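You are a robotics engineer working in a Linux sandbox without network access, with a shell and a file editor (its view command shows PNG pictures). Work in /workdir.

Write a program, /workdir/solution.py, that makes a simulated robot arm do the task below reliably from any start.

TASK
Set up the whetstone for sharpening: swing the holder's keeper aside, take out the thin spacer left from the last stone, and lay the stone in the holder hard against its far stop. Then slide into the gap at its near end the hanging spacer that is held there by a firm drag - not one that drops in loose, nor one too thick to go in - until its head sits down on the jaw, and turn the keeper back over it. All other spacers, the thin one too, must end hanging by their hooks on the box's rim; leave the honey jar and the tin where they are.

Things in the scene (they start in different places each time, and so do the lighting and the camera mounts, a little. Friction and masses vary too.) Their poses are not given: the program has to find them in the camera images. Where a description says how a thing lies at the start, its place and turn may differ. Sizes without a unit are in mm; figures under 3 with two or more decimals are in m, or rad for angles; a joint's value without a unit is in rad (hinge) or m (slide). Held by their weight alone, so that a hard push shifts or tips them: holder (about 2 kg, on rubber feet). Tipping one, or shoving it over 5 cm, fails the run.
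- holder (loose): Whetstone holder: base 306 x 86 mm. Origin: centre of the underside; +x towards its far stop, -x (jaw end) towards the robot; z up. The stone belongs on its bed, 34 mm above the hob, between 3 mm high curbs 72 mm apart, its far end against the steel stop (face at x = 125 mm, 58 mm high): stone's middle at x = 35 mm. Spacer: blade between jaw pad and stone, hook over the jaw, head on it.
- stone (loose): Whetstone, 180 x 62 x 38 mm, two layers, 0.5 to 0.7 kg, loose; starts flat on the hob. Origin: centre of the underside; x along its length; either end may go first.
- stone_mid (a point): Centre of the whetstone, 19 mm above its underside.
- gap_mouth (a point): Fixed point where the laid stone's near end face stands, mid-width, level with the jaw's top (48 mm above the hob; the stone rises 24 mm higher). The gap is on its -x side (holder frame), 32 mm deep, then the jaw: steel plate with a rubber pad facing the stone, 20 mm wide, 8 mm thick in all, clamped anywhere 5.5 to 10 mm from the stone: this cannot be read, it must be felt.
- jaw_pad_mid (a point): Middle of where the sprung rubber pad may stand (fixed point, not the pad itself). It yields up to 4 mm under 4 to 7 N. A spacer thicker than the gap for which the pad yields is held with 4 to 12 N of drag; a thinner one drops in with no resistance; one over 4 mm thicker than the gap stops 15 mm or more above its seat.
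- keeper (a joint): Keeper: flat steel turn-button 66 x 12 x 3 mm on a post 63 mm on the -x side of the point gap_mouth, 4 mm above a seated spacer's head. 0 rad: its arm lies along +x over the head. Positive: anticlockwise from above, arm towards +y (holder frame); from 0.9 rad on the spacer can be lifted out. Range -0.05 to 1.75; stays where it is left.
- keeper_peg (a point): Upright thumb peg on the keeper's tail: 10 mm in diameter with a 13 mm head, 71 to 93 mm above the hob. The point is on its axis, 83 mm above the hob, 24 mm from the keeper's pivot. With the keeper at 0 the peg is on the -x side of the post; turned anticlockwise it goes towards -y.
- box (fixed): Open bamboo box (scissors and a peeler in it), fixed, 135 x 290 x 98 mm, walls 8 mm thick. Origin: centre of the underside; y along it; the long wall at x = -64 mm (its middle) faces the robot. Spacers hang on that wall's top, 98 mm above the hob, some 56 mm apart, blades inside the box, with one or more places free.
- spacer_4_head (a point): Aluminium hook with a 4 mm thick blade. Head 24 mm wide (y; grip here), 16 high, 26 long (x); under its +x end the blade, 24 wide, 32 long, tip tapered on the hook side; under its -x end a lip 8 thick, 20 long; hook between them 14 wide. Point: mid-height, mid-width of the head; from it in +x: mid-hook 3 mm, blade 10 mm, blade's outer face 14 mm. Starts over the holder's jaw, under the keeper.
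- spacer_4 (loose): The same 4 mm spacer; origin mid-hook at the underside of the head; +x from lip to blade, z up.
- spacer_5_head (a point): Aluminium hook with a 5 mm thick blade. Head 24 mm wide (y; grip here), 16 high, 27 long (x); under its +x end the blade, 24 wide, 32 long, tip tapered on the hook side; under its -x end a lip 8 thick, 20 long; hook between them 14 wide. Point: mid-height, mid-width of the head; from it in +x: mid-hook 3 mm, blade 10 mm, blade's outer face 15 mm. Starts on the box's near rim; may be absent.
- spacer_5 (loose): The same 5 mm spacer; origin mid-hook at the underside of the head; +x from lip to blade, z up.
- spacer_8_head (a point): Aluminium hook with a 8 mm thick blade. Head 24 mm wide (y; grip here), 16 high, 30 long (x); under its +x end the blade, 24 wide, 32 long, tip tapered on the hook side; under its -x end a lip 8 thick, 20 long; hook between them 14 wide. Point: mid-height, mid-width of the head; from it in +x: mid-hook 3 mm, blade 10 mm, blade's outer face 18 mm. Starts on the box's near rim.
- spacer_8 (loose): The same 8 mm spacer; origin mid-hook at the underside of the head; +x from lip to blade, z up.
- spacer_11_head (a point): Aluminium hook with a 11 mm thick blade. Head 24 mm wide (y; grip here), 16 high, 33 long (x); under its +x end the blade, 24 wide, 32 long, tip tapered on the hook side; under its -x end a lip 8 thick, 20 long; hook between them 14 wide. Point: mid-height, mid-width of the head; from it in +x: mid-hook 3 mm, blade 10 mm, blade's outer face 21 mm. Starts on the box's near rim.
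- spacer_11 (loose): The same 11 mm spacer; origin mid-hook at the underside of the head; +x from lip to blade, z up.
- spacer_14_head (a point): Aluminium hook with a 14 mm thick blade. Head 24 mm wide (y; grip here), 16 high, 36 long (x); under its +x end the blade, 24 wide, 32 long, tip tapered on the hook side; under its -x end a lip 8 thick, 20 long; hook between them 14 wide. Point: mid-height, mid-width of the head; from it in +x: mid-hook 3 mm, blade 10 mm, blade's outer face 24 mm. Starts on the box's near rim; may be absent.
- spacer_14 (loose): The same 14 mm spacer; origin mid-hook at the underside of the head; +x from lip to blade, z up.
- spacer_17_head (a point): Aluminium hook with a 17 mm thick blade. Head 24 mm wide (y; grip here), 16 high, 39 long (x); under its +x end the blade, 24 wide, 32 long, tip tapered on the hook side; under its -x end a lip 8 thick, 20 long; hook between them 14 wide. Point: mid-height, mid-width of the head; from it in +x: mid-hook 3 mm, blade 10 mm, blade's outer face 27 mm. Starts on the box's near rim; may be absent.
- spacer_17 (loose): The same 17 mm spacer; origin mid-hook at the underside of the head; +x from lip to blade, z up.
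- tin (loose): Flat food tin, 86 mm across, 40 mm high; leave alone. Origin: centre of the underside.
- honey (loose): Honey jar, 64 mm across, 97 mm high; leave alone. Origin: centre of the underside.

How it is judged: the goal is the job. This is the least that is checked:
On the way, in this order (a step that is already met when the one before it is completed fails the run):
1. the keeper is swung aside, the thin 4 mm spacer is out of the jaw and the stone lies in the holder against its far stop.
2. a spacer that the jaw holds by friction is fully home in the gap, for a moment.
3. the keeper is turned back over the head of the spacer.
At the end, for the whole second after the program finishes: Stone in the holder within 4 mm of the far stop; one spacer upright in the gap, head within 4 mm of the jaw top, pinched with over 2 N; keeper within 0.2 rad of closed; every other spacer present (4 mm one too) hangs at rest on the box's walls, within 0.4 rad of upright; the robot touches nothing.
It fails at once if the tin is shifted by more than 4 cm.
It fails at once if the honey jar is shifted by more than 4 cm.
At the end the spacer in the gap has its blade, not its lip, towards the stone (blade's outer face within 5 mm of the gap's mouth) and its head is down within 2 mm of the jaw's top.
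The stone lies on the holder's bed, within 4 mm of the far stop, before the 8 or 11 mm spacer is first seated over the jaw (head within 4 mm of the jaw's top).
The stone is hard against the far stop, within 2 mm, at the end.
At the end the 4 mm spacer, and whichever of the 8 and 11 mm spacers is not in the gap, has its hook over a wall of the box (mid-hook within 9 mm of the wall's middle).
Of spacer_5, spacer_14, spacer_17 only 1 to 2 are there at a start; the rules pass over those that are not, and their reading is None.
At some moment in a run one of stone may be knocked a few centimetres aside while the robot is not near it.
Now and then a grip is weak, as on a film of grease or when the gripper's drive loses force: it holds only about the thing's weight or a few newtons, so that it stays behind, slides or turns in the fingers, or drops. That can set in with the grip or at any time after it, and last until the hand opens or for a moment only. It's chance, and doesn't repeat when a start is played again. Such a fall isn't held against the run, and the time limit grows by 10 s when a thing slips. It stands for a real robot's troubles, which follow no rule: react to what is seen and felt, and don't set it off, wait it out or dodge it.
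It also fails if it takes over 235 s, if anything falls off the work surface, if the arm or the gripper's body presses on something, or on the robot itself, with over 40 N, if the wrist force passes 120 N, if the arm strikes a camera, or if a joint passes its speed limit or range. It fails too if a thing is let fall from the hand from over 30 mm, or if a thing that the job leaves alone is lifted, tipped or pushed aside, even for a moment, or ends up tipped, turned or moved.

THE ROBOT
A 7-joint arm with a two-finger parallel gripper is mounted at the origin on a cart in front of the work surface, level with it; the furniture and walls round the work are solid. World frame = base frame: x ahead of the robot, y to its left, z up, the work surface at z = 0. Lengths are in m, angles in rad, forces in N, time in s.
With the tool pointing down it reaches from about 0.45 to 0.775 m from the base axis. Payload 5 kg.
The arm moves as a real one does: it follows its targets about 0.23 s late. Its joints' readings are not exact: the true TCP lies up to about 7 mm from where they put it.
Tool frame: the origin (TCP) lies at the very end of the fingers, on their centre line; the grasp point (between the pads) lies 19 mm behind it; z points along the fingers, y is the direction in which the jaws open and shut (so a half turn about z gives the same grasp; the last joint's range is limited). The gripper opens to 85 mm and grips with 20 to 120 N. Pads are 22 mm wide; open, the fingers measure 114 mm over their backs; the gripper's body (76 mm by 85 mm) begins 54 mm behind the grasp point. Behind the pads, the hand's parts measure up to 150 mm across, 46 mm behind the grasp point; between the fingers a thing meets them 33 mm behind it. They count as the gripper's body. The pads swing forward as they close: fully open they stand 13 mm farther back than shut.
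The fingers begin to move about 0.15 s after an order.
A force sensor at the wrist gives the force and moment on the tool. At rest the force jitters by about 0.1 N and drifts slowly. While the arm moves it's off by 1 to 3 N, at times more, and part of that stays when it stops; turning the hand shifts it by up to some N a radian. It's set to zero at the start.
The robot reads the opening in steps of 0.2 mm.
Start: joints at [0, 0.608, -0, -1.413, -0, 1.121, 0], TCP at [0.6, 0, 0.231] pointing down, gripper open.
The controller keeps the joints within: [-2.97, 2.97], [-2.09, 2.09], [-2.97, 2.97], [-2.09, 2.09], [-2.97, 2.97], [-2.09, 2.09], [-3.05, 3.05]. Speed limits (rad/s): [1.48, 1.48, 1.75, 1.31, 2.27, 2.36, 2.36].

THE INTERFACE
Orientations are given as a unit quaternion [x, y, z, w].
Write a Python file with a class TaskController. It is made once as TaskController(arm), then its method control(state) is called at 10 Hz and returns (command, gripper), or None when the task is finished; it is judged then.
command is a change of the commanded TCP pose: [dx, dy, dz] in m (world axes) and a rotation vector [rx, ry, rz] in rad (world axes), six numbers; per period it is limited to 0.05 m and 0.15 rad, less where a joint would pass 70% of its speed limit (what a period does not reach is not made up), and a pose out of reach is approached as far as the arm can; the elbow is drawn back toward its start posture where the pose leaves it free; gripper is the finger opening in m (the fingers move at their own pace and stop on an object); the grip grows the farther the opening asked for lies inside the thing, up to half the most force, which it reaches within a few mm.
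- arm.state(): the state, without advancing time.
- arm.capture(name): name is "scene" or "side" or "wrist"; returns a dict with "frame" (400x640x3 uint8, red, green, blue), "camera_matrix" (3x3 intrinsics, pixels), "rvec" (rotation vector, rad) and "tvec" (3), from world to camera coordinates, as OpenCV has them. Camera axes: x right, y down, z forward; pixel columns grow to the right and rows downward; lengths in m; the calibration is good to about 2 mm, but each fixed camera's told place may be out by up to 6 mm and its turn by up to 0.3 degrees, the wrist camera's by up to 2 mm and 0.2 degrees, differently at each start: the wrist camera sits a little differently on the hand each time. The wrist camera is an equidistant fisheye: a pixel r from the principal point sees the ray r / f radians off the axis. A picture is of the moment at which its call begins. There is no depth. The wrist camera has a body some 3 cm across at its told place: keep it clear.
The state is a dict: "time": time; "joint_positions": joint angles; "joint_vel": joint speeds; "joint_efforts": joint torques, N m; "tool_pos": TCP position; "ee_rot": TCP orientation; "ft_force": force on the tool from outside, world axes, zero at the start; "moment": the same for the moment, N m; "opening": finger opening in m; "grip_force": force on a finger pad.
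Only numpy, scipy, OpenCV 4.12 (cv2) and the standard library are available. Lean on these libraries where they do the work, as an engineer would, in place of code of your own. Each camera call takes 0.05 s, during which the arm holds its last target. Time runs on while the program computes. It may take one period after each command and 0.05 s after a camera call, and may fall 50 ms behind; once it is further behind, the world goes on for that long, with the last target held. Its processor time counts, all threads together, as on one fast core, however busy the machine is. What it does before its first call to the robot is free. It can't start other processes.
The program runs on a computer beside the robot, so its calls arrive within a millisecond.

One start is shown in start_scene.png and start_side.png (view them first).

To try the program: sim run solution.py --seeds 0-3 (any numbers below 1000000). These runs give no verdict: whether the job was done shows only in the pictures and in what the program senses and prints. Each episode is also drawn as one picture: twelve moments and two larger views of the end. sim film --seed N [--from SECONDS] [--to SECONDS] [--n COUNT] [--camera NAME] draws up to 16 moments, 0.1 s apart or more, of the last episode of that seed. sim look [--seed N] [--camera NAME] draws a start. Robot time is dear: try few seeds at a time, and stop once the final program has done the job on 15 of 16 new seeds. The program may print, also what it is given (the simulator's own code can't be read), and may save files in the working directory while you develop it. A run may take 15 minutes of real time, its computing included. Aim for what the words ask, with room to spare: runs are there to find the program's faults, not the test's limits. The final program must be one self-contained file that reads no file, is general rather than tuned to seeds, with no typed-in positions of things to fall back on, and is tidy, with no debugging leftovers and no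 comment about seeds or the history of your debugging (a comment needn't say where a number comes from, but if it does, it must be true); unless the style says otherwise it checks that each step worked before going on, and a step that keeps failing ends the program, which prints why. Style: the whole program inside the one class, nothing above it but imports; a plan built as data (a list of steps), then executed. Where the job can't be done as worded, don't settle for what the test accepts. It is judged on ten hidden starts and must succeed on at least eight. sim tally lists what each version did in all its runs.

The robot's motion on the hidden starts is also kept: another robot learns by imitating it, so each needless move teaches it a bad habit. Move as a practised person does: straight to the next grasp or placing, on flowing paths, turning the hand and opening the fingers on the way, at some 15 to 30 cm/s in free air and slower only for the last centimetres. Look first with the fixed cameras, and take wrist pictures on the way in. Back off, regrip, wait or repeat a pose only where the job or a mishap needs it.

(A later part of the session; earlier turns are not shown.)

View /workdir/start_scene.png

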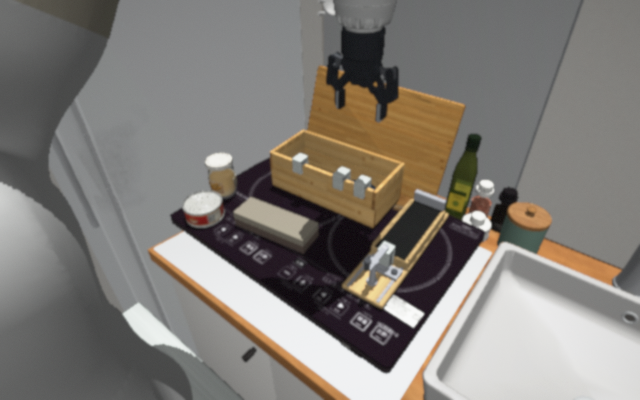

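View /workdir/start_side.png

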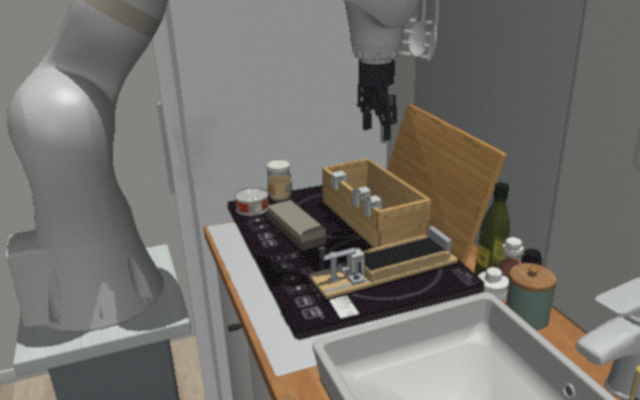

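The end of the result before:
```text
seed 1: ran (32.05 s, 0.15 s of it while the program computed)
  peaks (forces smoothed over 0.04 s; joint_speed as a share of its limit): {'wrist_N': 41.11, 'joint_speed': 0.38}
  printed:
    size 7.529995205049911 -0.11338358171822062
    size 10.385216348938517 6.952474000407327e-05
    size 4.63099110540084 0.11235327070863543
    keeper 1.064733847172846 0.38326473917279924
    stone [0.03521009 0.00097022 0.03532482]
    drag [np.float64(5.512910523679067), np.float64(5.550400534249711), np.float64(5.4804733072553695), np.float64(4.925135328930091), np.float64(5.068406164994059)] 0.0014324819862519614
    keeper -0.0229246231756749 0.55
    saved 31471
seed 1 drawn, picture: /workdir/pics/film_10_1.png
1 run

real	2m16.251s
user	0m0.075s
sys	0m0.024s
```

View /workdir/pics/film_10_1.png

```bash
cd /workdir; cat > lg.py <<'E'
import sys,pickle,numpy as np
np.set_printoptions(precision=1,suppress=True,linewidth=220,floatmode='fixed')
S,L,P,F=pickle.load(open(f'd/r_{sys.argv[1]}.pkl','rb'))
a,b=(float(x) for x in sys.argv[2:4])
for l in L:
    if a<=l['time']<=b: print(f"{l['time']:.2f}",l['ref'][:3]*1e3,(l['tool_pos']-l['ref'][:3])*1e3,f"y{l['ref'][3]:.2f}",l['ft_force'],f"o{l['opening']*1e3:.1f} g{l['grip_force']:.0f} c{l['cpu']*1e3:.0f}",l['w'][-28:])
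E
python3 lg.py 31471 0 33
```

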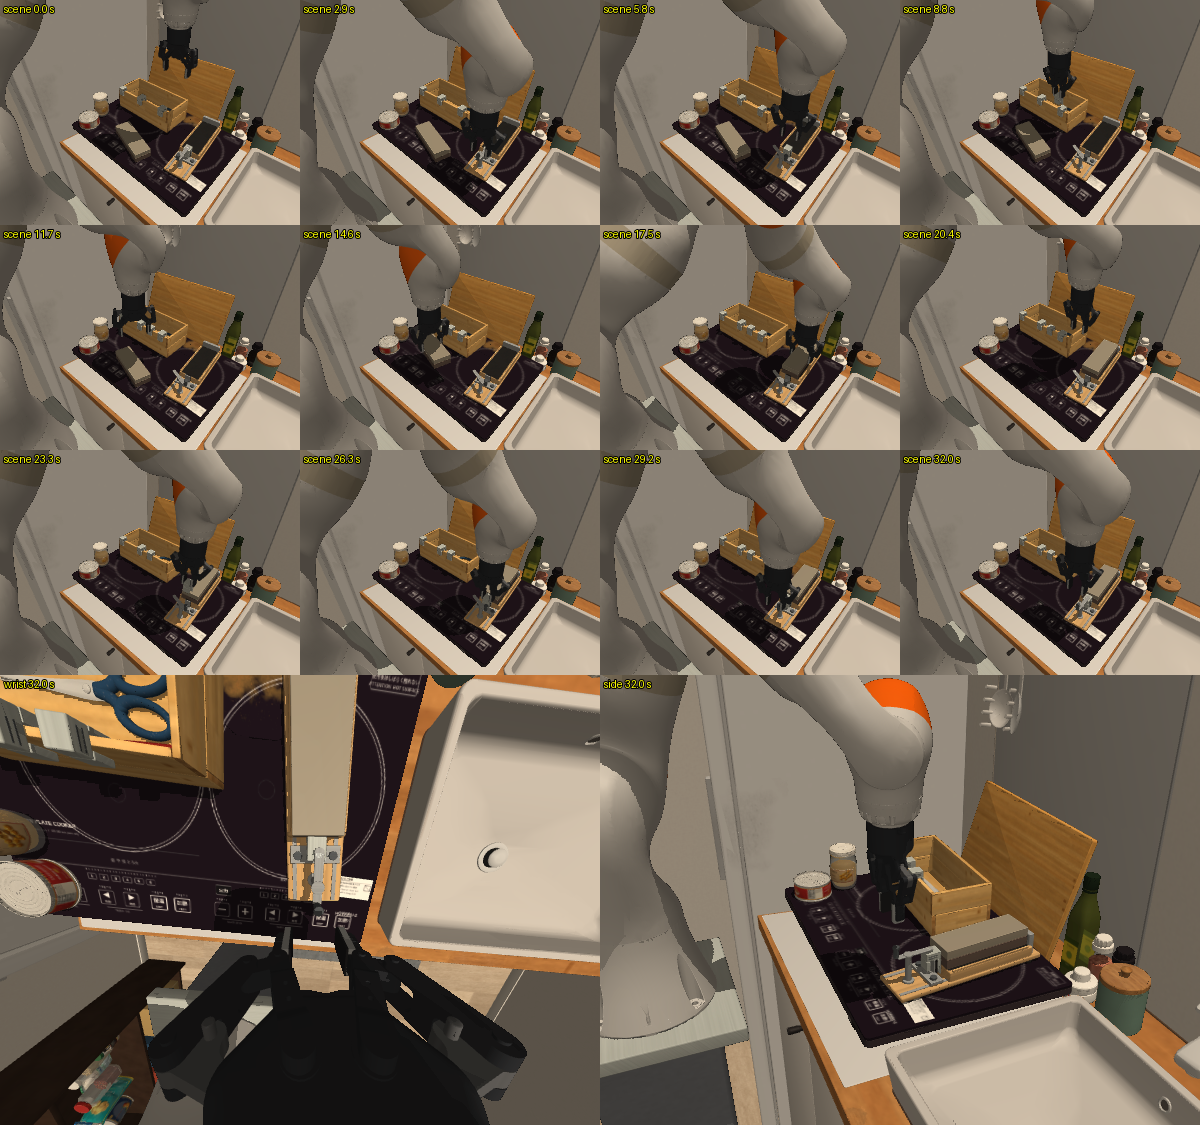

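```text
0.00 [600.0   0.0 236.3] [ 0.0  0.0 -5.0] y0.00 [0.0 0.0 0.0] o85.5 g0 c815 turn_keeper/reach/move
0.40 [596.0  -3.8 243.0] [  4.0   3.8 -10.9] y0.00 [ 0.1 -0.0 -0.5] o85.5 g0 c0 turn_keeper/reach/move
0.50 [585.9 -13.2 249.6] [ 13.4  12.6 -14.0] y0.01 [ 0.6  1.0 -0.2] o85.0 g0 c0 turn_keeper/reach/move
0.60 [569.7 -28.3 251.3] [ 26.0  24.3 -10.1] y0.02 [ 1.1  1.2 -0.2] o85.0 g0 c0 turn_keeper/reach/move
0.70 [551.3 -43.8 251.3] [36.1 31.5 -4.5] y0.03 [ 1.4  1.2 -0.1] o79.5 g0 c111 turn_keeper/reach/move
0.85 [533.0 -60.2 251.3] [36.3 30.7 -0.6] y0.04 [0.3 0.2 0.0] o58.5 g0 c0 turn_keeper/reach/move
0.95 [514.7 -76.6 251.3] [40.1 34.2  0.1] y0.05 [0.6 0.6 0.0] o43.4 g0 c1 turn_keeper/reach/move
1.05 [496.4 -93.0 251.3] [42.2 35.8  0.3] y0.07 [-0.3  0.2  0.8] o38.0 g0 c53 turn_keeper/reach/move
1.20 [ 478.1 -109.4  251.3] [37.3 31.5  0.4] y0.08 [ 0.3  0.4 -0.3] o38.0 g0 c1 turn_keeper/reach/move
1.30 [ 459.8 -125.8  251.3] [40.3 34.2  0.4] y0.09 [0.1 0.4 1.0] o38.0 g0 c0 turn_keeper/reach/move
1.40 [ 444.6 -138.8  248.4] [39.0 32.3  3.3] y0.10 [ 0.9  0.6 -0.3] o38.0 g0 c51 turn_keeper/reach/move
1.55 [ 435.1 -147.3  240.5] [25.8 20.7 10.6] y0.10 [-0.1  0.3  0.5] o38.0 g0 c1 turn_keeper/reach/move
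1.65 [ 431.0 -151.0  227.7] [17.6 13.9 20.5] y0.11 [-0.9  0.5  0.6] o38.0 g0 c1 turn_keeper/reach/move
1.75 [ 429.3 -152.4  212.9] [10.2  7.6 28.6] y0.11 [-0.9 -0.4  0.7] o38.0 g0 c42 turn_keeper/reach/move
1.90 [ 427.4 -154.0  198.0] [ 4.9  3.4 28.7] y0.11 [-0.1 -0.0  1.1] o38.0 g0 c1 turn_keeper/reach/move
2.00 [ 425.6 -155.7  183.2] [ 4.6  3.3 31.8] y0.11 [0.1 0.2 0.2] o38.0 g0 c1 turn_keeper/reach/move
2.10 [ 423.7 -157.2  168.3] [ 4.7  3.3 33.4] y0.11 [0.1 0.3 0.2] o38.0 g0 c40 turn_keeper/reach/move
2.25 [ 421.8 -158.8  153.5] [ 4.2  3.0 29.5] y0.11 [ 0.9  0.4 -0.1] o38.0 g0 c0 turn_keeper/reach/move
2.35 [ 420.0 -160.5  138.7] [ 4.5  3.3 31.9] y0.11 [0.2 0.4 0.6] o38.0 g0 c1 turn_keeper/reach/move
2.45 [ 418.5 -161.7  124.0] [ 4.4  3.1 33.2] y0.11 [ 0.1 -0.4  0.4] o38.0 g0 c46 turn_keeper/reach/move
2.60 [ 417.1 -163.0  110.5] [ 3.4  2.4 28.0] y0.11 [-0.2  0.5  0.5] o38.0 g0 c0 turn_keeper/reach/move
2.70 [ 416.2 -163.8   98.9] [ 3.0  2.0 27.5] y0.11 [ 0.2 -0.3  0.6] o38.0 g0 c0 turn_keeper/reach/move
2.80 [ 416.1 -163.8   89.5] [ 1.8  1.0 24.8] y0.11 [-0.1 -0.1  0.6] o38.0 g0 c111 turn_keeper/reach/move
2.95 [ 416.1 -163.8   83.5] [ 0.5  0.1 15.8] y0.11 [-0.6 -0.1 -0.1] o38.0 g0 c0 turn_keeper/reach/move
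3.05 [ 416.1 -163.8   80.6] [ 0.2 -0.1 11.0] y0.11 [ 0.0 -0.3 -0.7] o38.0 g0 c0 turn_keeper/reach/move
3.15 [ 416.3 -165.2   80.6] [-0.1  1.3  5.3] y0.11 [ 0.3  0.2 -0.2] o38.0 g0 c0 turn_keeper/move
3.25 [ 417.0 -167.9   80.6] [-0.8  3.8  1.9] y0.14 [ 0.3  0.6 -0.6] o38.0 g0 c0 turn_keeper/move
3.35 [ 418.5 -171.8   80.6] [-2.1  6.6  0.6] y0.19 [-0.3  0.1 -0.2] o38.0 g0 c0 turn_keeper/move
3.45 [ 420.8 -175.3   80.6] [-3.8  7.8  0.2] y0.27 [-0.1  0.6  0.3] o38.0 g0 c0 turn_keeper/move
3.55 [ 423.6 -178.4   80.6] [-5.3  7.8  0.1] y0.35 [-0.2  0.5 -0.4] o38.0 g0 c0 turn_keeper/move
3.65 [ 426.9 -181.0   80.6] [-6.9  7.3 -0.1] y0.43 [-3.2  2.9  0.4] o38.0 g2 c0 turn_keeper/move
3.75 [ 430.5 -183.1   80.6] [-8.0  6.3 -0.2] y0.51 [-2.3  2.5  0.3] o38.0 g2 c0 turn_keeper/move
3.85 [ 434.4 -184.6   80.6] [-8.9  5.1 -0.2] y0.59 [-2.9  2.3 -0.3] o38.0 g1 c0 turn_keeper/move
3.95 [ 438.5 -185.7   80.6] [-9.5  3.8 -0.2] y0.66 [-3.9  1.5 -1.0] o38.0 g1 c0 turn_keeper/move
4.05 [ 441.2 -186.2   80.6] [-8.5  2.6 -0.2] y0.71 [-2.9  2.0  0.2] o38.0 g1 c0 turn_keeper/move
4.15 [ 442.6 -186.3   80.6] [-6.2  1.5 -0.2] y0.74 [-2.4  1.0  0.3] o38.0 g1 c0 turn_keeper/move
4.25 [ 441.9 -185.6   82.6] [-2.5 -0.0 -2.1] y0.74 [-2.0  0.6 -0.3] o38.0 g1 c0 turn_keeper/move
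4.35 [ 441.2 -184.7   86.9] [-0.0 -1.1 -6.1] y0.74 [-0.7  1.3 -1.4] o38.0 g1 c1 turn_keeper/move
4.45 [ 440.4 -183.8   93.6] [  1.1  -1.6 -11.0] y0.74 [-0.0  0.7 -0.7] o38.0 g0 c1 turn_keeper/move
4.55 [ 440.1 -183.6  100.6] [  1.0  -1.3 -14.3] y0.74 [ 0.9  0.5 -0.2] o38.0 g0 c0 turn_keeper/move
4.65 [ 440.0 -183.5  105.2] [  0.6  -0.8 -13.4] y0.74 [ 0.7  0.2 -0.1] o38.0 g0 c1 turn_keeper/move
4.75 [ 439.9 -183.4  107.6] [ 0.4 -0.5 -9.6] y0.74 [0.5 0.6 0.4] o38.0 g0 c0 turn_keeper/move
4.85 [ 439.9 -183.4  112.3] [ 0.3 -0.3 -9.5] y0.74 [0.6 0.6 0.5] o38.0 g0 c28 r_jaw/pick_spacer/reach/move
5.00 [ 441.4 -182.3  119.0] [ -1.4  -1.2 -11.5] y0.72 [ 0.1  0.2 -0.2] o38.0 g0 c0 r_jaw/pick_spacer/reach/move
5.10 [ 445.2 -179.4  125.6] [ -5.0  -3.8 -14.0] y0.67 [ 0.1  0.6 -0.5] o38.0 g0 c0 r_jaw/pick_spacer/reach/move
5.20 [ 451.4 -174.8  127.6] [ -9.8  -7.5 -10.3] y0.59 [-0.3  0.2 -0.2] o38.0 g0 c2 r_jaw/pick_spacer/reach/move
5.30 [ 458.1 -169.5  127.6] [-13.3 -10.5  -4.9] y0.49 [-0.4 -0.3  0.7] o38.0 g0 c74 r_jaw/pick_spacer/reach/move
5.45 [ 465.1 -164.1  127.6] [-13.4 -10.6  -1.0] y0.40 [0.2 0.1 0.1] o38.0 g0 c0 r_jaw/pick_spacer/reach/move
5.55 [ 472.1 -158.8  127.6] [-15.0 -11.7  -0.3] y0.30 [ 0.6 -0.0  0.4] o38.0 g0 c0 r_jaw/pick_spacer/reach/move
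5.65 [ 477.6 -153.7  124.3] [-14.3 -12.1   3.1] y0.23 [ 0.6  0.2 -0.6] o38.0 g0 c69 r_jaw/pick_spacer/reach/move
5.80 [ 481.4 -150.7  116.4] [-9.5 -8.3 10.6] y0.18 [0.4 0.2 0.2] o38.0 g0 c0 r_jaw/pick_spacer/reach/move
5.90 [ 483.3 -149.2  103.7] [-6.7 -5.8 20.4] y0.15 [-0.2  0.6  0.7] o38.0 g0 c0 r_jaw/pick_spacer/reach/move
6.00 [ 484.9 -148.2   90.0] [-4.8 -3.8 27.4] y0.14 [-0.2 -0.3  1.3] o38.0 g0 c41 r_jaw/pick_spacer/reach/move
6.15 [ 485.7 -147.6   78.2] [-2.4 -1.9 24.9] y0.13 [0.4 0.4 0.4] o38.0 g0 c0 r_jaw/pick_spacer/reach/move
6.25 [ 486.1 -147.3   68.2] [-1.3 -1.2 24.2] y0.12 [0.2 0.7 0.6] o38.0 g0 c0 r_jaw/pick_spacer/reach/move
6.35 [ 486.5 -147.3   60.1] [-0.8 -0.6 21.6] y0.12 [-0.1  0.1 -0.4] o38.0 g0 c59 r_jaw/pick_spacer/reach/move
6.50 [ 486.5 -147.3   54.4] [-0.3 -0.2 14.3] y0.12 [ 0.2 -0.3 -0.4] o38.0 g0 c1 r_jaw/pick_spacer/reach/move
6.60 [ 486.5 -147.3   51.5] [-0.0 -0.1 10.3] y0.12 [ 0.1  0.2 -0.4] o38.0 g0 c0 r_jaw/pick_spacer/reach/move
6.70 [ 486.5 -147.3   51.5] [ 0.0 -0.0  5.0] y0.12 [-0.4 -0.5 -0.1] o38.0 g0 c0 r_jaw/pick_spacer/grip/pause
6.80 [ 486.5 -147.3   51.5] [-0.0 -0.0  1.8] y0.12 [-0.0  0.3 -0.9] o38.0 g0 c0 r_jaw/pick_spacer/grip/pause
6.90 [ 486.5 -147.3   51.5] [-0.0  0.0  0.6] y0.12 [ 0.1  0.2 -0.2] o32.0 g0 c0 r_jaw/pick_spacer/grip/pause
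7.00 [ 486.5 -147.3   51.5] [0.1 0.0 0.4] y0.12 [-2.9  2.3 14.8] o22.3 g59 c0 r_jaw/pick_spacer/grip/pause
7.10 [ 486.5 -147.3   56.3] [ 0.1  0.0 -4.4] y0.12 [-3.5  2.3 16.9] o22.3 g59 c3 clear_jaw/hang/reach/move
7.20 [ 486.5 -147.3   65.8] [ -0.0   0.1 -13.3] y0.12 [-0.2  0.2 -1.5] o22.3 g59 c0 clear_jaw/hang/reach/move
7.30 [ 486.6 -146.8   80.7] [ -0.2  -0.4 -24.4] y0.12 [-0.0 -0.4 -1.8] o22.3 g59 c22 clear_jaw/hang/reach/move
7.45 [ 487.4 -144.0   98.4] [ -0.9  -3.2 -31.2] y0.12 [ 0.3  0.1 -1.2] o22.3 g59 c1 clear_jaw/hang/reach/move
7.55 [ 489.0 -138.8  118.8] [ -2.1  -7.7 -40.0] y0.12 [-0.3 -0.8 -1.6] o22.3 g59 c0 clear_jaw/hang/reach/move
7.65 [ 491.0 -131.7  141.5] [ -3.2 -12.5 -47.2] y0.11 [-0.4 -0.9 -1.3] o22.3 g59 c32 clear_jaw/hang/reach/move
7.80 [ 494.6 -119.5  156.9] [ -4.8 -18.9 -37.5] y0.11 [-0.6 -0.6 -0.4] o22.3 g59 c0 clear_jaw/hang/reach/move
7.90 [ 499.7 -102.0  164.7] [ -7.9 -30.2 -28.2] y0.10 [-0.4 -0.8  0.1] o22.3 g59 c0 clear_jaw/hang/reach/move
8.00 [506.2 -79.2 165.0] [-11.3 -42.4 -14.2] y0.08 [-0.7 -0.7  0.9] o22.3 g59 c42 clear_jaw/hang/reach/move
8.15 [512.9 -56.2 165.0] [-11.9 -44.7  -2.3] y0.07 [ 0.1 -1.6  0.6] o22.3 g59 c0 clear_jaw/hang/reach/move
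8.25 [519.6 -33.2 165.0] [-13.4 -49.9  -0.3] y0.06 [-0.9 -0.4 -0.4] o22.3 g59 c0 clear_jaw/hang/reach/move
8.35 [526.4 -10.6 165.0] [-14.1 -52.2   0.1] y0.04 [-0.6 -0.1 -0.6] o22.3 g59 c61 clear_jaw/hang/reach/move
8.50 [533.1  12.4 165.0] [-12.4 -46.1   0.1] y0.03 [ 0.0 -0.2 -1.0] o22.3 g59 c0 clear_jaw/hang/reach/move
8.60 [539.7  35.2 164.9] [-13.4 -49.9   0.2] y0.02 [-0.5  0.5 -1.3] o22.3 g59 c0 clear_jaw/hang/reach/move
8.70 [545.2  53.2 161.6] [-12.8 -47.4   3.4] y0.01 [ 0.1 -0.3 -1.2] o22.3 g59 c78 clear_jaw/hang/reach/move
8.85 [549.4  67.7 155.2] [ -8.9 -33.7   9.1] y-0.00 [ 0.3 -0.2 -0.0] o22.3 g59 c0 clear_jaw/hang/reach/move
8.95 [551.6  75.1 146.1] [ -6.6 -25.7  15.6] y-0.01 [-0.2  0.4 -0.4] o22.3 g59 c0 clear_jaw/hang/reach/move
9.05 [552.8  78.9 137.1] [ -4.2 -16.5  19.3] y-0.01 [ 0.9  0.9 -0.4] o22.3 g59 c80 clear_jaw/hang/reach/move
9.20 [552.9  79.2 128.5] [-1.3 -5.3 17.5] y-0.01 [0.5 0.8 0.0] o22.3 g59 c0 clear_jaw/hang/reach/move
9.30 [552.9  79.2 119.9] [-0.3 -1.7 18.7] y-0.01 [ 0.5  0.9 -0.4] o22.3 g59 c0 clear_jaw/hang/reach/move
9.40 [553.1  79.3 111.3] [-0.1 -0.5 19.4] y-0.01 [-0.1  0.4 -0.9] o22.3 g59 c61 clear_jaw/hang/reach/move
9.55 [553.1  79.3 105.6] [-0.0 -0.1 14.2] y-0.01 [ 0.2  0.4 -0.3] o22.3 g59 c0 clear_jaw/hang/reach/move
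9.65 [553.1  79.3 102.8] [ 0.1 -0.1 10.4] y-0.01 [ 0.2 -0.3 -0.8] o22.3 g59 c0 clear_jaw/hang/reach/move
9.75 [553.1  79.3 102.8] [ 0.0 -0.0  5.0] y-0.01 [-0.0  0.1 -0.6] o22.3 g59 c0 clear_jaw/hang/pause
9.85 [553.1  79.3 102.8] [-0.0 -0.0  1.8] y-0.01 [-0.0 -0.0 -0.9] o22.3 g59 c0 clear_jaw/hang/release/pause
9.95 [553.1  79.3 102.8] [-0.0 -0.0  0.6] y-0.01 [-0.1  0.0 -0.8] o22.3 g59 c0 clear_jaw/hang/release/pause
10.05 [553.1  79.3 107.6] [-0.0  0.0 -4.7] y-0.01 [0.0 0.1 0.2] o28.2 g0 c132 lay_stone/reach/move
10.25 [550.9  78.7 116.0] [  2.2   0.6 -12.4] y0.01 [ 0.1 -0.0 -0.5] o38.0 g0 c0 lay_stone/reach/move
10.35 [545.2  77.2 126.1] [  7.5   2.0 -18.7] y0.06 [ 0.5 -0.1 -0.5] o38.0 g0 c17 lay_stone/reach/move
10.50 [536.0  74.8 131.3] [ 14.1   3.8 -14.6] y0.15 [ 1.0  0.1 -0.8] o38.0 g0 c0 lay_stone/reach/move
10.60 [525.5  72.1 133.0] [20.1  5.3 -9.2] y0.25 [1.6 0.3 0.3] o43.9 g0 c0 lay_stone/reach/move
10.70 [513.2  70.0 133.0] [24.9  5.4 -4.0] y0.35 [ 0.4 -0.0  1.1] o58.5 g0 c30 lay_stone/reach/move
10.85 [502.2  67.4 133.0] [23.0  4.7 -0.6] y0.45 [-0.0  1.0  0.8] o79.5 g0 c0 lay_stone/reach/move
10.95 [491.2  64.8 133.0] [24.3  5.3 -0.1] y0.54 [0.8 0.8 0.9] o85.0 g0 c0 lay_stone/reach/move
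11.05 [480.6  64.5 133.0] [24.7  3.4 -0.0] y0.64 [-0.3  0.2  0.8] o85.0 g0 c33 lay_stone/reach/move
11.20 [469.7  62.2 133.0] [21.6  2.8  0.0] y0.74 [0.2 0.2 0.4] o85.0 g0 c0 lay_stone/reach/move
11.30 [458.8  60.0 133.0] [23.6  4.1  0.0] y0.84 [0.1 1.2 0.2] o85.0 g0 c0 lay_stone/reach/move
11.40 [447.7  57.6 133.0] [24.9  5.0  0.0] y0.94 [ 0.9  0.3 -0.9] o85.0 g0 c37 lay_stone/reach/move
11.55 [437.1  55.4 132.5] [21.7  4.5  0.6] y1.04 [0.4 0.2 0.6] o85.0 g0 c0 lay_stone/reach/move
11.65 [429.2  53.8 127.1] [20.4  4.2  5.8] y1.11 [ 0.3 -0.0  0.2] o85.0 g0 c0 lay_stone/reach/move
11.75 [424.2  52.5 116.9] [16.2  3.5 14.8] y1.15 [0.2 0.2 0.9] o85.0 g0 c41 lay_stone/reach/move
11.90 [421.6  52.0 102.4] [ 8.5  1.8 23.3] y1.18 [-0.1  1.1  1.7] o85.0 g0 c0 lay_stone/reach/move
12.00 [419.1  51.4  87.9] [ 6.8  1.3 29.6] y1.20 [0.6 0.1 0.6] o85.0 g0 c0 lay_stone/reach/move
12.10 [416.6  51.0  73.4] [ 6.4  1.0 32.2] y1.22 [ 1.1  1.3 -0.5] o85.0 g0 c16 lay_stone/reach/move
12.25 [414.6  50.6  60.3] [ 4.9  0.7 27.4] y1.24 [0.2 1.1 0.3] o85.0 g0 c0 lay_stone/reach/move
12.35 [413.5  50.3  49.0] [ 4.1  0.6 26.8] y1.25 [ 0.8  0.7 -0.3] o85.0 g0 c0 lay_stone/reach/move
12.45 [413.3  50.4  39.5] [ 2.5  0.2 24.6] y1.25 [0.4 0.9 0.2] o85.0 g0 c32 lay_stone/reach/move
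12.60 [413.3  50.4  30.7] [ 0.7 -0.0 18.7] y1.25 [0.1 1.1 0.3] o85.0 g0 c0 lay_stone/reach/move
12.70 [413.3  50.4  21.9] [ 0.4 -0.0 19.2] y1.25 [0.0 0.7 0.9] o85.0 g0 c0 lay_stone/reach/move
12.80 [413.4  50.6  13.1] [ 0.1 -0.1 19.9] y1.25 [0.4 0.7 0.3] o85.0 g0 c30 lay_stone/reach/move
12.95 [413.4  50.6   7.2] [ 0.1 -0.1 14.6] y1.25 [0.5 1.0 0.7] o85.0 g0 c0 lay_stone/reach/move
13.05 [413.4  50.6   4.3] [ 0.1 -0.0 10.7] y1.25 [ 0.1  1.0 -0.0] o85.0 g0 c0 lay_stone/reach/move
13.15 [413.4  50.6   4.3] [0.1 0.0 5.2] y1.25 [ 0.2  1.1 -0.1] o85.0 g0 c0 lay_stone/grip/pause
13.25 [413.4  50.6   4.3] [0.0 0.0 1.9] y1.25 [ 0.6  1.1 -0.2] o85.0 g0 c0 lay_stone/grip/pause
13.35 [413.4  50.6   4.3] [-0.0  0.0  0.7] y1.25 [0.5 0.9 0.0] o79.5 g0 c0 lay_stone/grip/pause
13.45 [413.4  50.6   4.3] [-0.0  0.0  0.2] y1.25 [0.4 0.7 0.1] o65.8 g0 c0 lay_stone/grip/pause
13.55 [413.4  50.6   4.3] [ 0.5 -0.0  0.5] y1.25 [-1.3 -0.4 30.4] o61.3 g58 c0 lay_stone/grip/pause
13.65 [413.4  50.6   9.2] [ 0.5 -0.0 -4.5] y1.25 [-1.8 -0.4 32.4] o61.3 g58 c2 lay_stone/reach/move
13.75 [413.4  50.6  19.1] [  0.2  -0.0 -13.8] y1.25 [ 0.7  0.7 -7.5] o61.1 g66 c0 lay_stone/reach/move
13.85 [413.4  50.6  33.9] [ -0.2  -0.0 -24.8] y1.25 [ 0.5  1.0 -8.5] o61.1 g66 c26 lay_stone/reach/move
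14.00 [413.4  50.6  48.8] [ -0.0  -0.0 -28.4] y1.25 [ 0.3  0.5 -8.0] o61.1 g66 c0 lay_stone/reach/move
14.10 [413.4  50.6  63.6] [  0.1   0.0 -32.0] y1.25 [ 0.3  0.9 -7.0] o61.1 g66 c0 lay_stone/reach/move
14.20 [413.4  50.6  78.4] [  0.3  -0.0 -33.7] y1.25 [ 0.6  0.7 -6.2] o61.1 g66 c33 lay_stone/reach/move
14.35 [413.4  50.6  93.2] [  0.4  -0.1 -29.7] y1.25 [ 0.2  0.7 -6.7] o61.1 g66 c0 lay_stone/reach/move
14.45 [415.5  48.3 108.9] [ -1.7   2.2 -33.0] y1.24 [-0.3  1.5 -7.2] o61.1 g66 c1 lay_stone/reach/move
14.55 [421.1  42.2 125.9] [ -7.0   7.9 -36.5] y1.20 [-0.4  1.6 -7.2] o61.1 g66 c42 lay_stone/reach/move
14.70 [431.7  30.6 138.2] [-15.0  16.5 -29.2] y1.13 [-0.1  1.6 -7.3] o61.1 g66 c0 lay_stone/reach/move
14.80 [445.3  15.8 144.8] [-23.7  26.1 -22.8] y1.04 [-0.4  1.9 -6.4] o61.1 g66 c0 lay_stone/reach/move
14.90 [460.4  -0.8 145.0] [-29.9  33.4 -12.0] y0.95 [-0.3  1.1 -5.6] o61.1 g66 c43 lay_stone/reach/move
15.05 [475.5 -17.3 145.0] [-29.0  32.8  -2.3] y0.85 [-0.2  1.5 -5.3] o61.1 g66 c0 lay_stone/reach/move
15.15 [490.6 -33.8 145.0] [-32.0  36.3  -0.5] y0.75 [-0.1  0.5 -6.5] o61.1 g66 c0 lay_stone/reach/move
15.25 [505.7 -50.1 145.0] [-33.6  38.0  -0.1] y0.65 [-0.2  0.9 -6.7] o61.1 g66 c75 lay_stone/reach/move
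15.40 [520.9 -66.5 145.0] [-29.7  33.5  -0.1] y0.55 [ 0.5  0.5 -6.2] o61.1 g66 c0 lay_stone/reach/move
15.50 [536.0 -83.0 145.0] [-32.2  36.3  -0.1] y0.45 [ 0.3  1.0 -6.8] o61.1 g66 c0 lay_stone/reach/move
15.60 [551.3 -98.9 145.0] [-33.8  37.4  -0.1] y0.36 [-0.5  0.5 -6.9] o61.1 g66 c52 lay_stone/reach/move
15.75 [ 563.6 -112.3  141.5] [-27.0  29.8   3.3] y0.28 [-0.0  1.2 -7.8] o61.1 g66 c0 lay_stone/reach/move
15.85 [ 572.1 -121.4  133.3] [-23.2  25.9  11.0] y0.22 [ 0.2  0.0 -5.7] o61.1 g66 c0 lay_stone/reach/move
15.95 [ 576.8 -126.2  120.3] [-16.7  18.6  21.0] y0.19 [ 1.1 -0.8 -5.4] o61.1 g66 c27 lay_stone/reach/move
16.10 [ 580.4 -130.1  106.1] [-9.0  9.9 25.9] y0.17 [ 0.1 -1.1 -5.8] o61.1 g66 c0 lay_stone/reach/move
16.20 [ 584.0 -134.1   91.9] [-8.0  9.0 30.2] y0.14 [-0.2  0.2 -5.8] o61.1 g66 c0 lay_stone/reach/move
16.30 [ 586.8 -136.4   79.2] [-7.1  7.4 30.5] y0.12 [ 0.2  0.8 -6.2] o61.1 g66 c17 lay_stone/reach/move
16.45 [ 588.1 -137.8   68.4] [-4.1  4.0 23.6] y0.12 [ 0.2  0.1 -6.7] o61.1 g66 c0 lay_stone/reach/move
16.55 [ 588.2 -137.9   59.4] [-1.9  2.1 22.0] y0.12 [ 0.2 -0.1 -7.1] o61.1 g66 c0 lay_stone/reach/move
16.65 [ 588.4 -137.4   50.9] [-0.9  0.1 20.7] y0.12 [ 0.3 -0.4 -6.8] o61.1 g66 c17 lay_stone/reach/move
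16.80 [ 588.4 -137.4   44.9] [-0.4 -0.4 14.4] y0.12 [ 0.1 -0.0 -6.5] o61.1 g66 c0 lay_stone/reach/move
16.90 [ 588.4 -137.4   42.0] [-0.2 -0.2 10.5] y0.12 [ 0.5 -0.0 -7.0] o61.1 g66 c0 lay_stone/reach/move
17.00 [ 588.4 -137.4   42.0] [-0.2 -0.0  5.0] y0.12 [ 0.1  0.1 -6.9] o61.1 g66 c0 lay_stone/pause
17.10 [ 588.4 -137.4   42.0] [-0.3  0.0  1.6] y0.12 [ 0.1  0.2 -7.3] o61.1 g66 c1 lay_stone/pause
17.20 [ 589.2 -137.3   42.0] [-1.0 -0.1  0.4] y0.12 [ 0.1  0.2 -6.9] o61.1 g66 c0 lay_stone/feel/nudge
17.30 [ 590.0 -137.2   42.0] [-1.7 -0.1  0.0] y0.12 [-0.1  0.2 -6.6] o61.1 g66 c0 lay_stone/feel/nudge
17.40 [ 590.8 -137.1   42.0] [-2.0 -0.2 -0.1] y0.12 [ 0.1 -0.0 -6.6] o61.1 g66 c0 lay_stone/feel/nudge
17.50 [ 591.6 -137.0   42.0] [-2.0 -0.2 -0.2] y0.12 [ 0.2  0.2 -6.7] o61.1 g66 c0 lay_stone/feel/nudge
17.60 [ 592.4 -136.9   42.0] [-2.1 -0.2 -0.2] y0.12 [ 0.0  0.1 -6.5] o61.1 g66 c0 lay_stone/feel/nudge
17.70 [ 593.2 -136.8   42.0] [-2.1 -0.2 -0.2] y0.12 [-0.5  0.2 -6.1] o61.1 g66 c0 lay_stone/feel/nudge
17.80 [ 593.2 -136.8   42.0] [-1.9 -0.1 -0.4] y0.12 [-11.4  -0.1  -1.7] o61.1 g67 c0 lay_stone/feel/pause
17.90 [ 593.2 -136.8   42.0] [-1.9 -0.1 -0.4] y0.12 [-17.8  -0.3   1.8] o61.1 g67 c0 lay_stone/feel/pause
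18.00 [ 593.2 -136.8   42.0] [-1.9 -0.1 -0.5] y0.12 [-20.2  -0.3   3.3] o61.1 g67 c0 lay_stone/feel/pause
18.10 [ 593.2 -136.8   41.2] [-1.8 -0.1  0.3] y0.12 [-20.9  -0.4   3.7] o61.1 g67 c0 lay_stone/feel/nudge
18.20 [ 593.2 -136.8   40.4] [-1.8 -0.1  1.0] y0.12 [-21.9  -0.4   5.3] o61.1 g67 c0 lay_stone/feel/nudge
18.30 [ 593.2 -136.8   39.6] [-1.9 -0.0  1.3] y0.12 [-23.9  -0.2   7.1] o61.1 g68 c0 lay_stone/feel/nudge
18.40 [ 593.2 -136.8   39.6] [-1.9 -0.0  0.6] y0.12 [-25.7  -0.0  14.7] o61.1 g69 c0 lay_stone/feel/pause
18.50 [ 593.2 -136.8   39.6] [-1.9 -0.1  0.3] y0.12 [-27.8   0.7  23.7] o61.1 g69 c0 lay_stone/feel/pause
18.60 [ 593.2 -136.8   39.6] [-1.8 -0.1  0.2] y0.12 [-28.8   1.1  26.9] o61.1 g70 c0 lay_stone/feel/pause
18.70 [ 593.2 -136.8   39.6] [-1.8 -0.1  0.2] y0.12 [-29.0   1.2  28.1] o61.1 g70 c0 lay_stone/release/pause
18.80 [ 593.2 -136.8   39.6] [-1.8 -0.1  0.2] y0.12 [-29.3   1.2  28.8] o61.1 g70 c0 lay_stone/release/pause
18.90 [ 593.2 -136.8   44.0] [-0.7 -0.1 -4.4] y0.12 [ 0.4 -0.2  0.1] o66.8 g0 c0 lay_stone/move
19.00 [ 593.2 -136.8   52.9] [ -0.1   0.0 -12.6] y0.12 [ 0.0  0.1 -0.7] o77.8 g0 c0 lay_stone/move
19.10 [ 593.2 -136.8   66.2] [ -0.1   0.0 -22.3] y0.12 [ 0.1  0.2 -1.1] o77.9 g0 c0 lay_stone/move
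19.20 [ 593.2 -136.8   75.1] [ -0.0   0.0 -23.6] y0.12 [-0.2 -0.2 -0.9] o77.9 g0 c0 lay_stone/move
19.30 [ 593.2 -136.8   79.6] [  0.2  -0.0 -17.6] y0.12 [ 0.2 -0.1 -0.2] o77.9 g0 c0 lay_stone/move
19.40 [ 593.2 -136.8   84.5] [  0.3  -0.0 -13.7] y0.12 [ 0.5 -0.4  0.4] o77.9 g0 c46 pacer/pick_spacer/reach/move
19.55 [ 592.7 -134.9   96.1] [  0.7  -2.0 -17.2] y0.11 [ 0.1  0.0 -0.3] o77.9 g0 c0 pacer/pick_spacer/reach/move
19.65 [ 591.4 -129.9  115.3] [  1.8  -6.5 -30.8] y0.11 [-0.3 -0.3 -0.9] o77.9 g0 c0 pacer/pick_spacer/reach/move
19.75 [ 588.1 -117.5  130.5] [  4.6 -17.3 -35.8] y0.10 [ 0.1 -1.2 -1.3] o77.9 g0 c61 pacer/pick_spacer/reach/move
19.90 [583.2 -99.2 139.0] [  8.1 -29.3 -23.6] y0.09 [ 0.2 -0.9 -0.1] o65.3 g0 c0 pacer/pick_spacer/reach/move
20.00 [577.0 -75.8 140.0] [ 11.9 -42.8 -12.6] y0.07 [ 0.2 -1.4  0.8] o50.7 g0 c0 pacer/pick_spacer/reach/move
20.10 [570.9 -52.3 140.0] [ 14.2 -50.4  -4.6] y0.05 [-0.0 -0.6  0.6] o38.2 g0 c73 pacer/pick_spacer/reach/move
20.25 [564.6 -28.4 140.0] [ 13.3 -46.5  -0.6] y0.03 [0.6 0.1 0.4] o38.0 g0 c0 pacer/pick_spacer/reach/move
20.35 [558.8  -6.6 138.7] [ 14.0 -48.9   1.2] y0.02 [ 0.5 -0.6 -0.0] o38.0 g0 c0 pacer/pick_spacer/reach/move
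20.45 [554.3  10.2 134.7] [ 13.1 -44.6   5.1] y0.00 [ 0.8  0.4 -0.8] o38.0 g0 c99 pacer/pick_spacer/reach/move
20.60 [551.8  19.5 127.7] [  8.2 -26.4  10.4] y-0.00 [-0.5 -0.0  0.1] o38.0 g0 c0 pacer/pick_spacer/reach/move
20.70 [550.9  22.8 119.1] [  5.2 -16.1  15.7] y-0.01 [0.4 1.0 1.1] o38.0 g0 c1 pacer/pick_spacer/reach/move
20.80 [550.9  23.0 110.0] [ 2.5 -7.1 19.1] y-0.01 [-0.3  0.6  0.3] o38.0 g0 c73 pacer/pick_spacer/reach/move
20.95 [550.9  23.0 104.1] [ 0.6 -1.0 14.8] y-0.01 [-0.2  0.2  0.0] o38.0 g0 c0 pacer/pick_spacer/reach/move
21.05 [550.9  23.0 101.1] [ 0.2 -0.1 10.8] y-0.01 [ 0.0  0.1 -0.1] o38.0 g0 c0 pacer/pick_spacer/reach/move
21.15 [550.9  23.0 101.1] [0.1 0.0 5.3] y-0.01 [ 0.1  0.2 -0.8] o38.0 g0 c0 pacer/pick_spacer/grip/pause
21.25 [550.9  23.0 101.1] [-0.0  0.1  1.9] y-0.01 [-0.0 -0.0 -0.6] o38.0 g0 c0 pacer/pick_spacer/grip/pause
21.35 [550.9  23.0 101.1] [-0.0  0.0  0.7] y-0.01 [-0.0  0.2 -0.1] o32.0 g0 c0 pacer/pick_spacer/grip/pause
21.45 [550.9  23.0 101.1] [0.0 0.0 0.5] y-0.01 [-4.8 -0.2 15.6] o22.3 g59 c0 pacer/pick_spacer/grip/pause
21.55 [550.9  23.0 105.9] [ 0.0  0.0 -4.3] y-0.01 [-5.7  0.1 19.0] o22.3 g60 c0 spacer/try_in_gap/reach/move
21.65 [550.9  23.0 115.6] [ -0.0   0.0 -13.4] y-0.01 [ 0.0  0.2 -1.5] o22.3 g59 c0 spacer/try_in_gap/reach/move
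21.75 [550.5  22.0 130.4] [  0.3   1.1 -24.5] y-0.01 [ 0.1 -0.2 -1.6] o22.3 g59 c0 spacer/try_in_gap/reach/move
21.85 [548.2  16.3 146.7] [  2.6   6.5 -32.5] y-0.00 [ 0.3 -0.2 -1.4] o22.3 g59 c0 spacer/try_in_gap/reach/move
21.95 [542.9   3.2 158.3] [  7.6  18.3 -31.7] y0.01 [ 0.6  0.9 -1.6] o22.3 g59 c123 spacer/try_in_gap/reach/move
22.10 [534.9 -16.3 164.8] [ 13.1  31.1 -18.8] y0.02 [ 0.8  1.7 -0.3] o22.3 g59 c0 spacer/try_in_gap/reach/move
22.20 [525.8 -38.8 165.0] [18.0 42.9 -9.3] y0.04 [0.8 1.5 0.1] o22.3 g59 c0 spacer/try_in_gap/reach/move
22.30 [516.6 -61.2 165.0] [21.0 48.7 -3.1] y0.05 [1.1 1.0 0.5] o22.3 g59 c63 spacer/try_in_gap/reach/move
22.45 [507.4 -83.6 165.0] [19.2 44.0 -0.5] y0.07 [ 0.7  0.3 -0.3] o22.3 g59 c0 spacer/try_in_gap/reach/move
22.55 [ 498.2 -106.1  165.0] [20.8 47.9 -0.1] y0.08 [ 0.4  0.5 -1.0] o22.3 g59 c0 spacer/try_in_gap/reach/move
22.65 [ 490.9 -123.4  161.4] [20.0 44.9  3.6] y0.10 [-0.2 -0.4  0.1] o22.3 g59 c61 spacer/try_in_gap/reach/move
22.80 [ 486.0 -135.3  153.2] [13.4 29.2 11.2] y0.10 [-0.3 -0.0 -0.1] o22.3 g59 c0 spacer/try_in_gap/reach/move
22.90 [ 483.5 -141.3  140.5] [ 9.7 20.9 20.8] y0.11 [ 0.3 -0.5  0.4] o22.3 g59 c0 spacer/try_in_gap/reach/move
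23.00 [ 481.6 -145.2  127.3] [ 6.9 13.9 26.9] y0.11 [ 0.1 -0.4  0.7] o22.3 g59 c28 spacer/try_in_gap/reach/move
23.15 [ 480.4 -148.0  115.7] [ 3.8  7.3 24.1] y0.11 [-0.0 -0.4 -0.6] o22.3 g59 c0 spacer/try_in_gap/reach/move
23.25 [ 479.9 -149.3  105.8] [ 2.5  4.8 23.7] y0.11 [-0.1 -0.1 -0.5] o22.3 g59 c0 spacer/try_in_gap/reach/move
23.35 [ 479.9 -149.1   97.2] [ 1.4  2.0 21.8] y0.11 [-0.7 -0.4 -0.5] o22.3 g59 c30 spacer/try_in_gap/reach/move
23.50 [ 479.9 -149.1   91.5] [ 0.3  0.1 14.6] y0.11 [ 0.0 -0.5 -1.2] o22.3 g59 c0 spacer/try_in_gap/reach/move
23.60 [ 479.9 -149.1   88.6] [ 0.1 -0.1 10.5] y0.11 [ 0.0 -0.1 -0.7] o22.3 g59 c0 spacer/try_in_gap/reach/move
23.70 [ 479.9 -149.1   88.6] [ 0.0 -0.1  5.0] y0.11 [ 0.2  0.3 -1.2] o22.3 g59 c0 fit_spacer/try_in_gap/pause
23.80 [ 479.9 -149.1   88.6] [-0.0 -0.0  1.8] y0.11 [ 0.2 -0.1 -1.2] o22.3 g59 c0 fit_spacer/try_in_gap/pause
23.90 [ 480.7 -149.0   88.6] [-0.8 -0.1  0.6] y0.11 [ 0.1  0.0 -0.7] o22.3 g59 c0 spacer/try_in_gap/feel/nudge
24.00 [ 481.5 -148.9   88.6] [-1.5 -0.2  0.2] y0.11 [ 0.1  0.4 -0.6] o22.3 g59 c0 spacer/try_in_gap/feel/nudge
24.10 [ 482.3 -148.9   88.6] [-1.7 -0.2  0.1] y0.11 [-0.1 -0.0 -0.7] o22.3 g59 c0 spacer/try_in_gap/feel/nudge
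24.20 [ 483.1 -148.8   88.6] [-1.8 -0.2  0.0] y0.11 [ 0.0  0.1 -0.5] o22.3 g59 c0 spacer/try_in_gap/feel/nudge
24.30 [ 483.9 -148.7   88.6] [-1.9 -0.2 -0.0] y0.11 [ 0.2 -0.0 -0.5] o22.3 g59 c0 spacer/try_in_gap/feel/nudge
24.40 [ 484.7 -148.6   88.6] [-1.9 -0.2 -0.0] y0.11 [ 0.1  0.1 -0.8] o22.3 g59 c1 spacer/try_in_gap/feel/nudge
24.50 [ 485.5 -148.5   88.6] [-1.9 -0.2 -0.0] y0.11 [ 0.3  0.1 -0.8] o22.3 g59 c0 spacer/try_in_gap/feel/nudge
24.60 [ 485.5 -148.5   88.6] [-1.5 -0.1 -0.1] y0.11 [-6.9 -1.0  3.8] o22.3 g59 c0 spacer/try_in_gap/feel/pause
24.70 [ 485.5 -148.5   88.6] [-1.2 -0.1 -0.1] y0.11 [-10.4  -1.2   7.0] o22.3 g60 c0 spacer/try_in_gap/feel/pause
24.80 [ 485.5 -148.5   88.6] [-1.1 -0.1 -0.1] y0.11 [-11.9  -1.7   7.9] o22.3 g60 c0 spacer/try_in_gap/feel/pause
24.90 [ 485.1 -148.5   86.1] [-0.7 -0.1  2.4] y0.11 [-12.8  -2.1   8.3] o22.3 g60 c0 fit_spacer/try_in_gap/nudge
25.00 [ 484.7 -148.6   83.6] [-0.3 -0.0  4.5] y0.11 [-11.6  -1.7   7.6] o22.3 g60 c0 fit_spacer/try_in_gap/nudge
25.10 [ 484.3 -148.6   81.1] [-0.0  0.0  5.3] y0.11 [-9.5 -1.0  6.2] o22.3 g60 c0 fit_spacer/try_in_gap/nudge
25.20 [ 483.9 -148.7   78.6] [0.2 0.1 5.6] y0.11 [-7.0 -0.6  4.3] o22.3 g59 c0 fit_spacer/try_in_gap/nudge
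25.30 [ 483.7 -148.7   76.1] [0.2 0.1 5.8] y0.11 [-4.1 -0.2  2.4] o22.3 g59 c0 fit_spacer/try_in_gap/nudge
25.40 [ 483.6 -148.7   73.6] [0.2 0.0 5.8] y0.11 [-1.5 -0.1  0.5] o22.3 g59 c0 fit_spacer/try_in_gap/nudge
25.50 [ 483.6 -148.7   71.1] [0.2 0.0 5.9] y0.11 [ 0.0 -0.0 -0.9] o22.3 g59 c0 fit_spacer/try_in_gap/nudge
25.60 [ 483.6 -148.7   68.6] [0.1 0.0 5.9] y0.11 [ 0.1  0.1 -0.6] o22.3 g59 c1 fit_spacer/try_in_gap/nudge
25.70 [ 483.7 -148.7   66.1] [ 0.0 -0.0  5.9] y0.11 [ 0.5 -0.1 -0.8] o22.3 g59 c0 fit_spacer/try_in_gap/nudge
25.80 [ 483.6 -148.7   63.6] [0.0 0.0 5.9] y0.11 [-0.0  0.2 -0.7] o22.3 g59 c0 fit_spacer/try_in_gap/nudge
25.90 [ 483.7 -148.7   61.1] [-0.0  0.0  5.9] y0.11 [ 0.2  0.3 -0.6] o22.3 g59 c0 fit_spacer/try_in_gap/nudge
26.00 [ 483.6 -148.7   58.6] [ 0.1 -0.0  6.0] y0.11 [-0.0  0.2  3.9] o22.3 g59 c0 fit_spacer/try_in_gap/nudge
26.10 [ 483.6 -148.7   56.1] [ 0.1 -0.0  6.0] y0.11 [0.1 0.1 4.9] o22.3 g59 c0 fit_spacer/try_in_gap/nudge
26.20 [ 483.6 -148.7   53.6] [ 0.1 -0.0  6.0] y0.11 [-0.1  0.3  4.9] o22.3 g59 c0 fit_spacer/try_in_gap/nudge
26.30 [ 483.6 -148.7   52.9] [ 0.1 -0.0  4.2] y0.11 [0.0 0.0 4.8] o22.3 g59 c0 fit_spacer/try_in_gap/nudge
26.40 [ 483.6 -148.7   52.2] [ 0.1 -0.0  2.7] y0.11 [0.2 0.1 4.3] o22.3 g59 c0 fit_spacer/try_in_gap/nudge
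26.50 [ 483.6 -148.7   51.5] [ 0.1 -0.0  2.1] y0.11 [0.2 0.2 4.4] o22.3 g59 c1 fit_spacer/try_in_gap/nudge
26.60 [ 483.6 -148.7   50.8] [ 0.1 -0.1  1.9] y0.11 [0.1 0.2 4.7] o22.3 g59 c0 fit_spacer/try_in_gap/nudge
26.70 [ 483.6 -148.7   50.8] [ 0.1 -0.1  1.2] y0.11 [-3.5  0.7 20.5] o22.3 g61 c1 cer/try_in_gap/release/pause
26.80 [ 483.6 -148.7   50.8] [ 0.2 -0.1  1.0] y0.11 [-8.0  1.6 37.1] o22.3 g63 c0 cer/try_in_gap/release/pause
26.90 [ 483.6 -148.7   55.4] [ 0.2 -0.1 -4.1] y0.11 [0.3 0.1 0.4] o28.2 g0 c2 turn_keeper/reach/move
27.00 [ 482.9 -149.0   66.2] [  0.7   0.3 -14.6] y0.12 [ 0.2  0.1 -0.4] o37.9 g0 c1 turn_keeper/reach/move
27.10 [ 480.6 -149.8   83.8] [  2.9   1.2 -28.2] y0.14 [-0.0 -0.1 -0.9] o38.0 g0 c0 turn_keeper/reach/move
27.20 [ 474.8 -151.9   96.8] [  8.0   2.9 -31.9] y0.19 [ 0.5  0.2 -1.0] o38.0 g0 c0 turn_keeper/reach/move
27.30 [ 466.4 -154.9  103.8] [ 14.4   5.1 -25.2] y0.27 [0.7 0.2 0.5] o38.0 g0 c37 turn_keeper/reach/move
27.45 [ 456.1 -158.5  103.8] [18.4  6.4 -8.3] y0.36 [0.8 0.6 0.1] o38.0 g0 c1 turn_keeper/reach/move
27.55 [ 445.8 -162.2  103.8] [21.9  7.6 -2.3] y0.45 [ 1.3 -0.2  1.0] o38.0 g0 c0 turn_keeper/reach/move
27.65 [ 435.9 -166.0  103.8] [22.9  8.2 -0.5] y0.55 [ 0.8 -0.2 -0.0] o38.0 g0 c38 turn_keeper/reach/move
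27.80 [ 428.8 -168.6  101.3] [17.1  6.1  2.4] y0.61 [-0.3 -0.3  0.0] o38.0 g0 c0 turn_keeper/reach/move
27.90 [ 425.0 -170.0   96.1] [13.0  4.5  7.3] y0.64 [0.2 0.1 0.3] o38.0 g0 c0 turn_keeper/reach/move
28.00 [ 424.6 -170.4   88.1] [ 6.9  2.4 13.1] y0.65 [-0.0 -0.2  0.6] o38.0 g0 c36 turn_keeper/reach/move
28.15 [ 424.6 -170.4   82.6] [ 1.4  0.4 12.7] y0.65 [0.1 0.8 0.6] o38.0 g0 c0 turn_keeper/reach/move
28.25 [ 424.6 -170.4   79.8] [0.3 0.0 9.9] y0.65 [0.2 0.1 0.1] o38.0 g0 c0 turn_keeper/reach/move
28.35 [ 423.7 -169.3   79.8] [ 0.9 -1.1  4.9] y0.65 [ 0.6  0.2 -0.3] o38.0 g0 c2 turn_keeper/move
28.45 [ 421.9 -167.2   79.8] [ 2.5 -3.0  1.8] y0.62 [ 0.5  0.1 -0.3] o38.0 g0 c0 turn_keeper/move
28.55 [ 419.2 -164.0   79.8] [ 4.5 -5.3  0.6] y0.57 [ 0.6 -0.1  0.1] o38.0 g0 c0 turn_keeper/move
28.65 [ 416.6 -160.7   79.8] [ 5.6 -6.9  0.3] y0.48 [ 1.1 -5.2  2.1] o38.0 g2 c0 turn_keeper/move
28.75 [ 414.7 -157.0   79.8] [ 5.4 -8.4  0.2] y0.38 [-0.5 -9.3  2.5] o38.0 g4 c0 turn_keeper/move
28.85 [ 413.5 -153.0   79.8] [ 4.1 -9.2  0.0] y0.29 [-0.6 -7.9  1.1] o38.0 g3 c0 turn_keeper/move
28.95 [ 413.0 -148.8   79.8] [ 2.5 -9.7 -0.1] y0.20 [-1.9 -5.9  1.1] o38.0 g3 c1 turn_keeper/move
29.05 [ 412.9 -145.9   79.8] [ 1.2 -8.5 -0.1] y0.15 [-1.3 -4.7  0.2] o38.0 g2 c0 turn_keeper/move
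29.15 [ 412.9 -144.5   79.8] [ 0.3 -6.0 -0.1] y0.12 [-2.1 -3.9  0.1] o38.0 g2 c0 turn_keeper/move
29.25 [ 413.1 -145.6   81.8] [-0.1 -2.0 -2.1] y0.12 [-1.8 -2.5 -0.5] o38.0 g1 c1 turn_keeper/move
29.35 [ 413.2 -146.7   86.1] [-0.3  0.8 -6.1] y0.12 [ 0.2 -1.2 -1.4] o38.0 g1 c0 turn_keeper/move
29.45 [ 413.3 -147.9   92.8] [ -0.3   2.1 -11.0] y0.12 [ 0.3 -0.0 -0.5] o38.0 g0 c0 turn_keeper/move
29.55 [ 413.4 -148.2   99.8] [ -0.2   1.6 -14.3] y0.12 [ 0.3  0.3 -0.5] o38.0 g0 c0 turn_keeper/move
29.65 [ 413.4 -148.4  104.5] [ -0.1   1.0 -13.4] y0.12 [ 0.3 -0.1 -0.4] o38.0 g0 c0 turn_keeper/move
29.75 [ 413.4 -148.5  106.8] [ 0.0  0.5 -9.6] y0.12 [0.2 0.0 0.4] o38.0 g0 c0 turn_keeper/move
29.85 [ 413.4 -148.5  111.3] [ 0.1  0.2 -9.2] y0.12 [0.4 0.1 0.5] o38.0 g0 c26 withdraw/move
30.00 [ 413.4 -148.5  120.1] [  0.0   0.0 -13.4] y0.12 [ 0.4  0.2 -0.4] o38.0 g0 c0 withdraw/move
30.10 [ 413.4 -148.5  133.5] [  0.0   0.0 -22.4] y0.12 [-0.0  0.3 -0.8] o38.0 g0 c1 withdraw/move
30.20 [ 413.4 -148.5  142.4] [  0.1  -0.0 -23.6] y0.12 [-0.1  0.2 -1.2] o38.0 g0 c0 withdraw/move
30.30 [ 413.4 -148.5  146.8] [  0.2  -0.1 -17.7] y0.12 [0.5 0.4 0.6] o38.0 g0 c0 withdraw/move
30.40 [ 413.4 -148.5  146.8] [ 0.3 -0.1 -8.8] y0.12 [0.4 0.4 0.5] o38.0 g0 c0 withdraw/pause
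30.50 [ 413.4 -148.5  146.8] [ 0.3 -0.1 -3.4] y0.12 [0.4 0.0 0.7] o38.0 g0 c0 withdraw/pause
30.60 [ 413.4 -148.5  146.8] [ 0.1 -0.0 -1.3] y0.12 [0.3 0.2 0.2] o38.0 g0 c0
```

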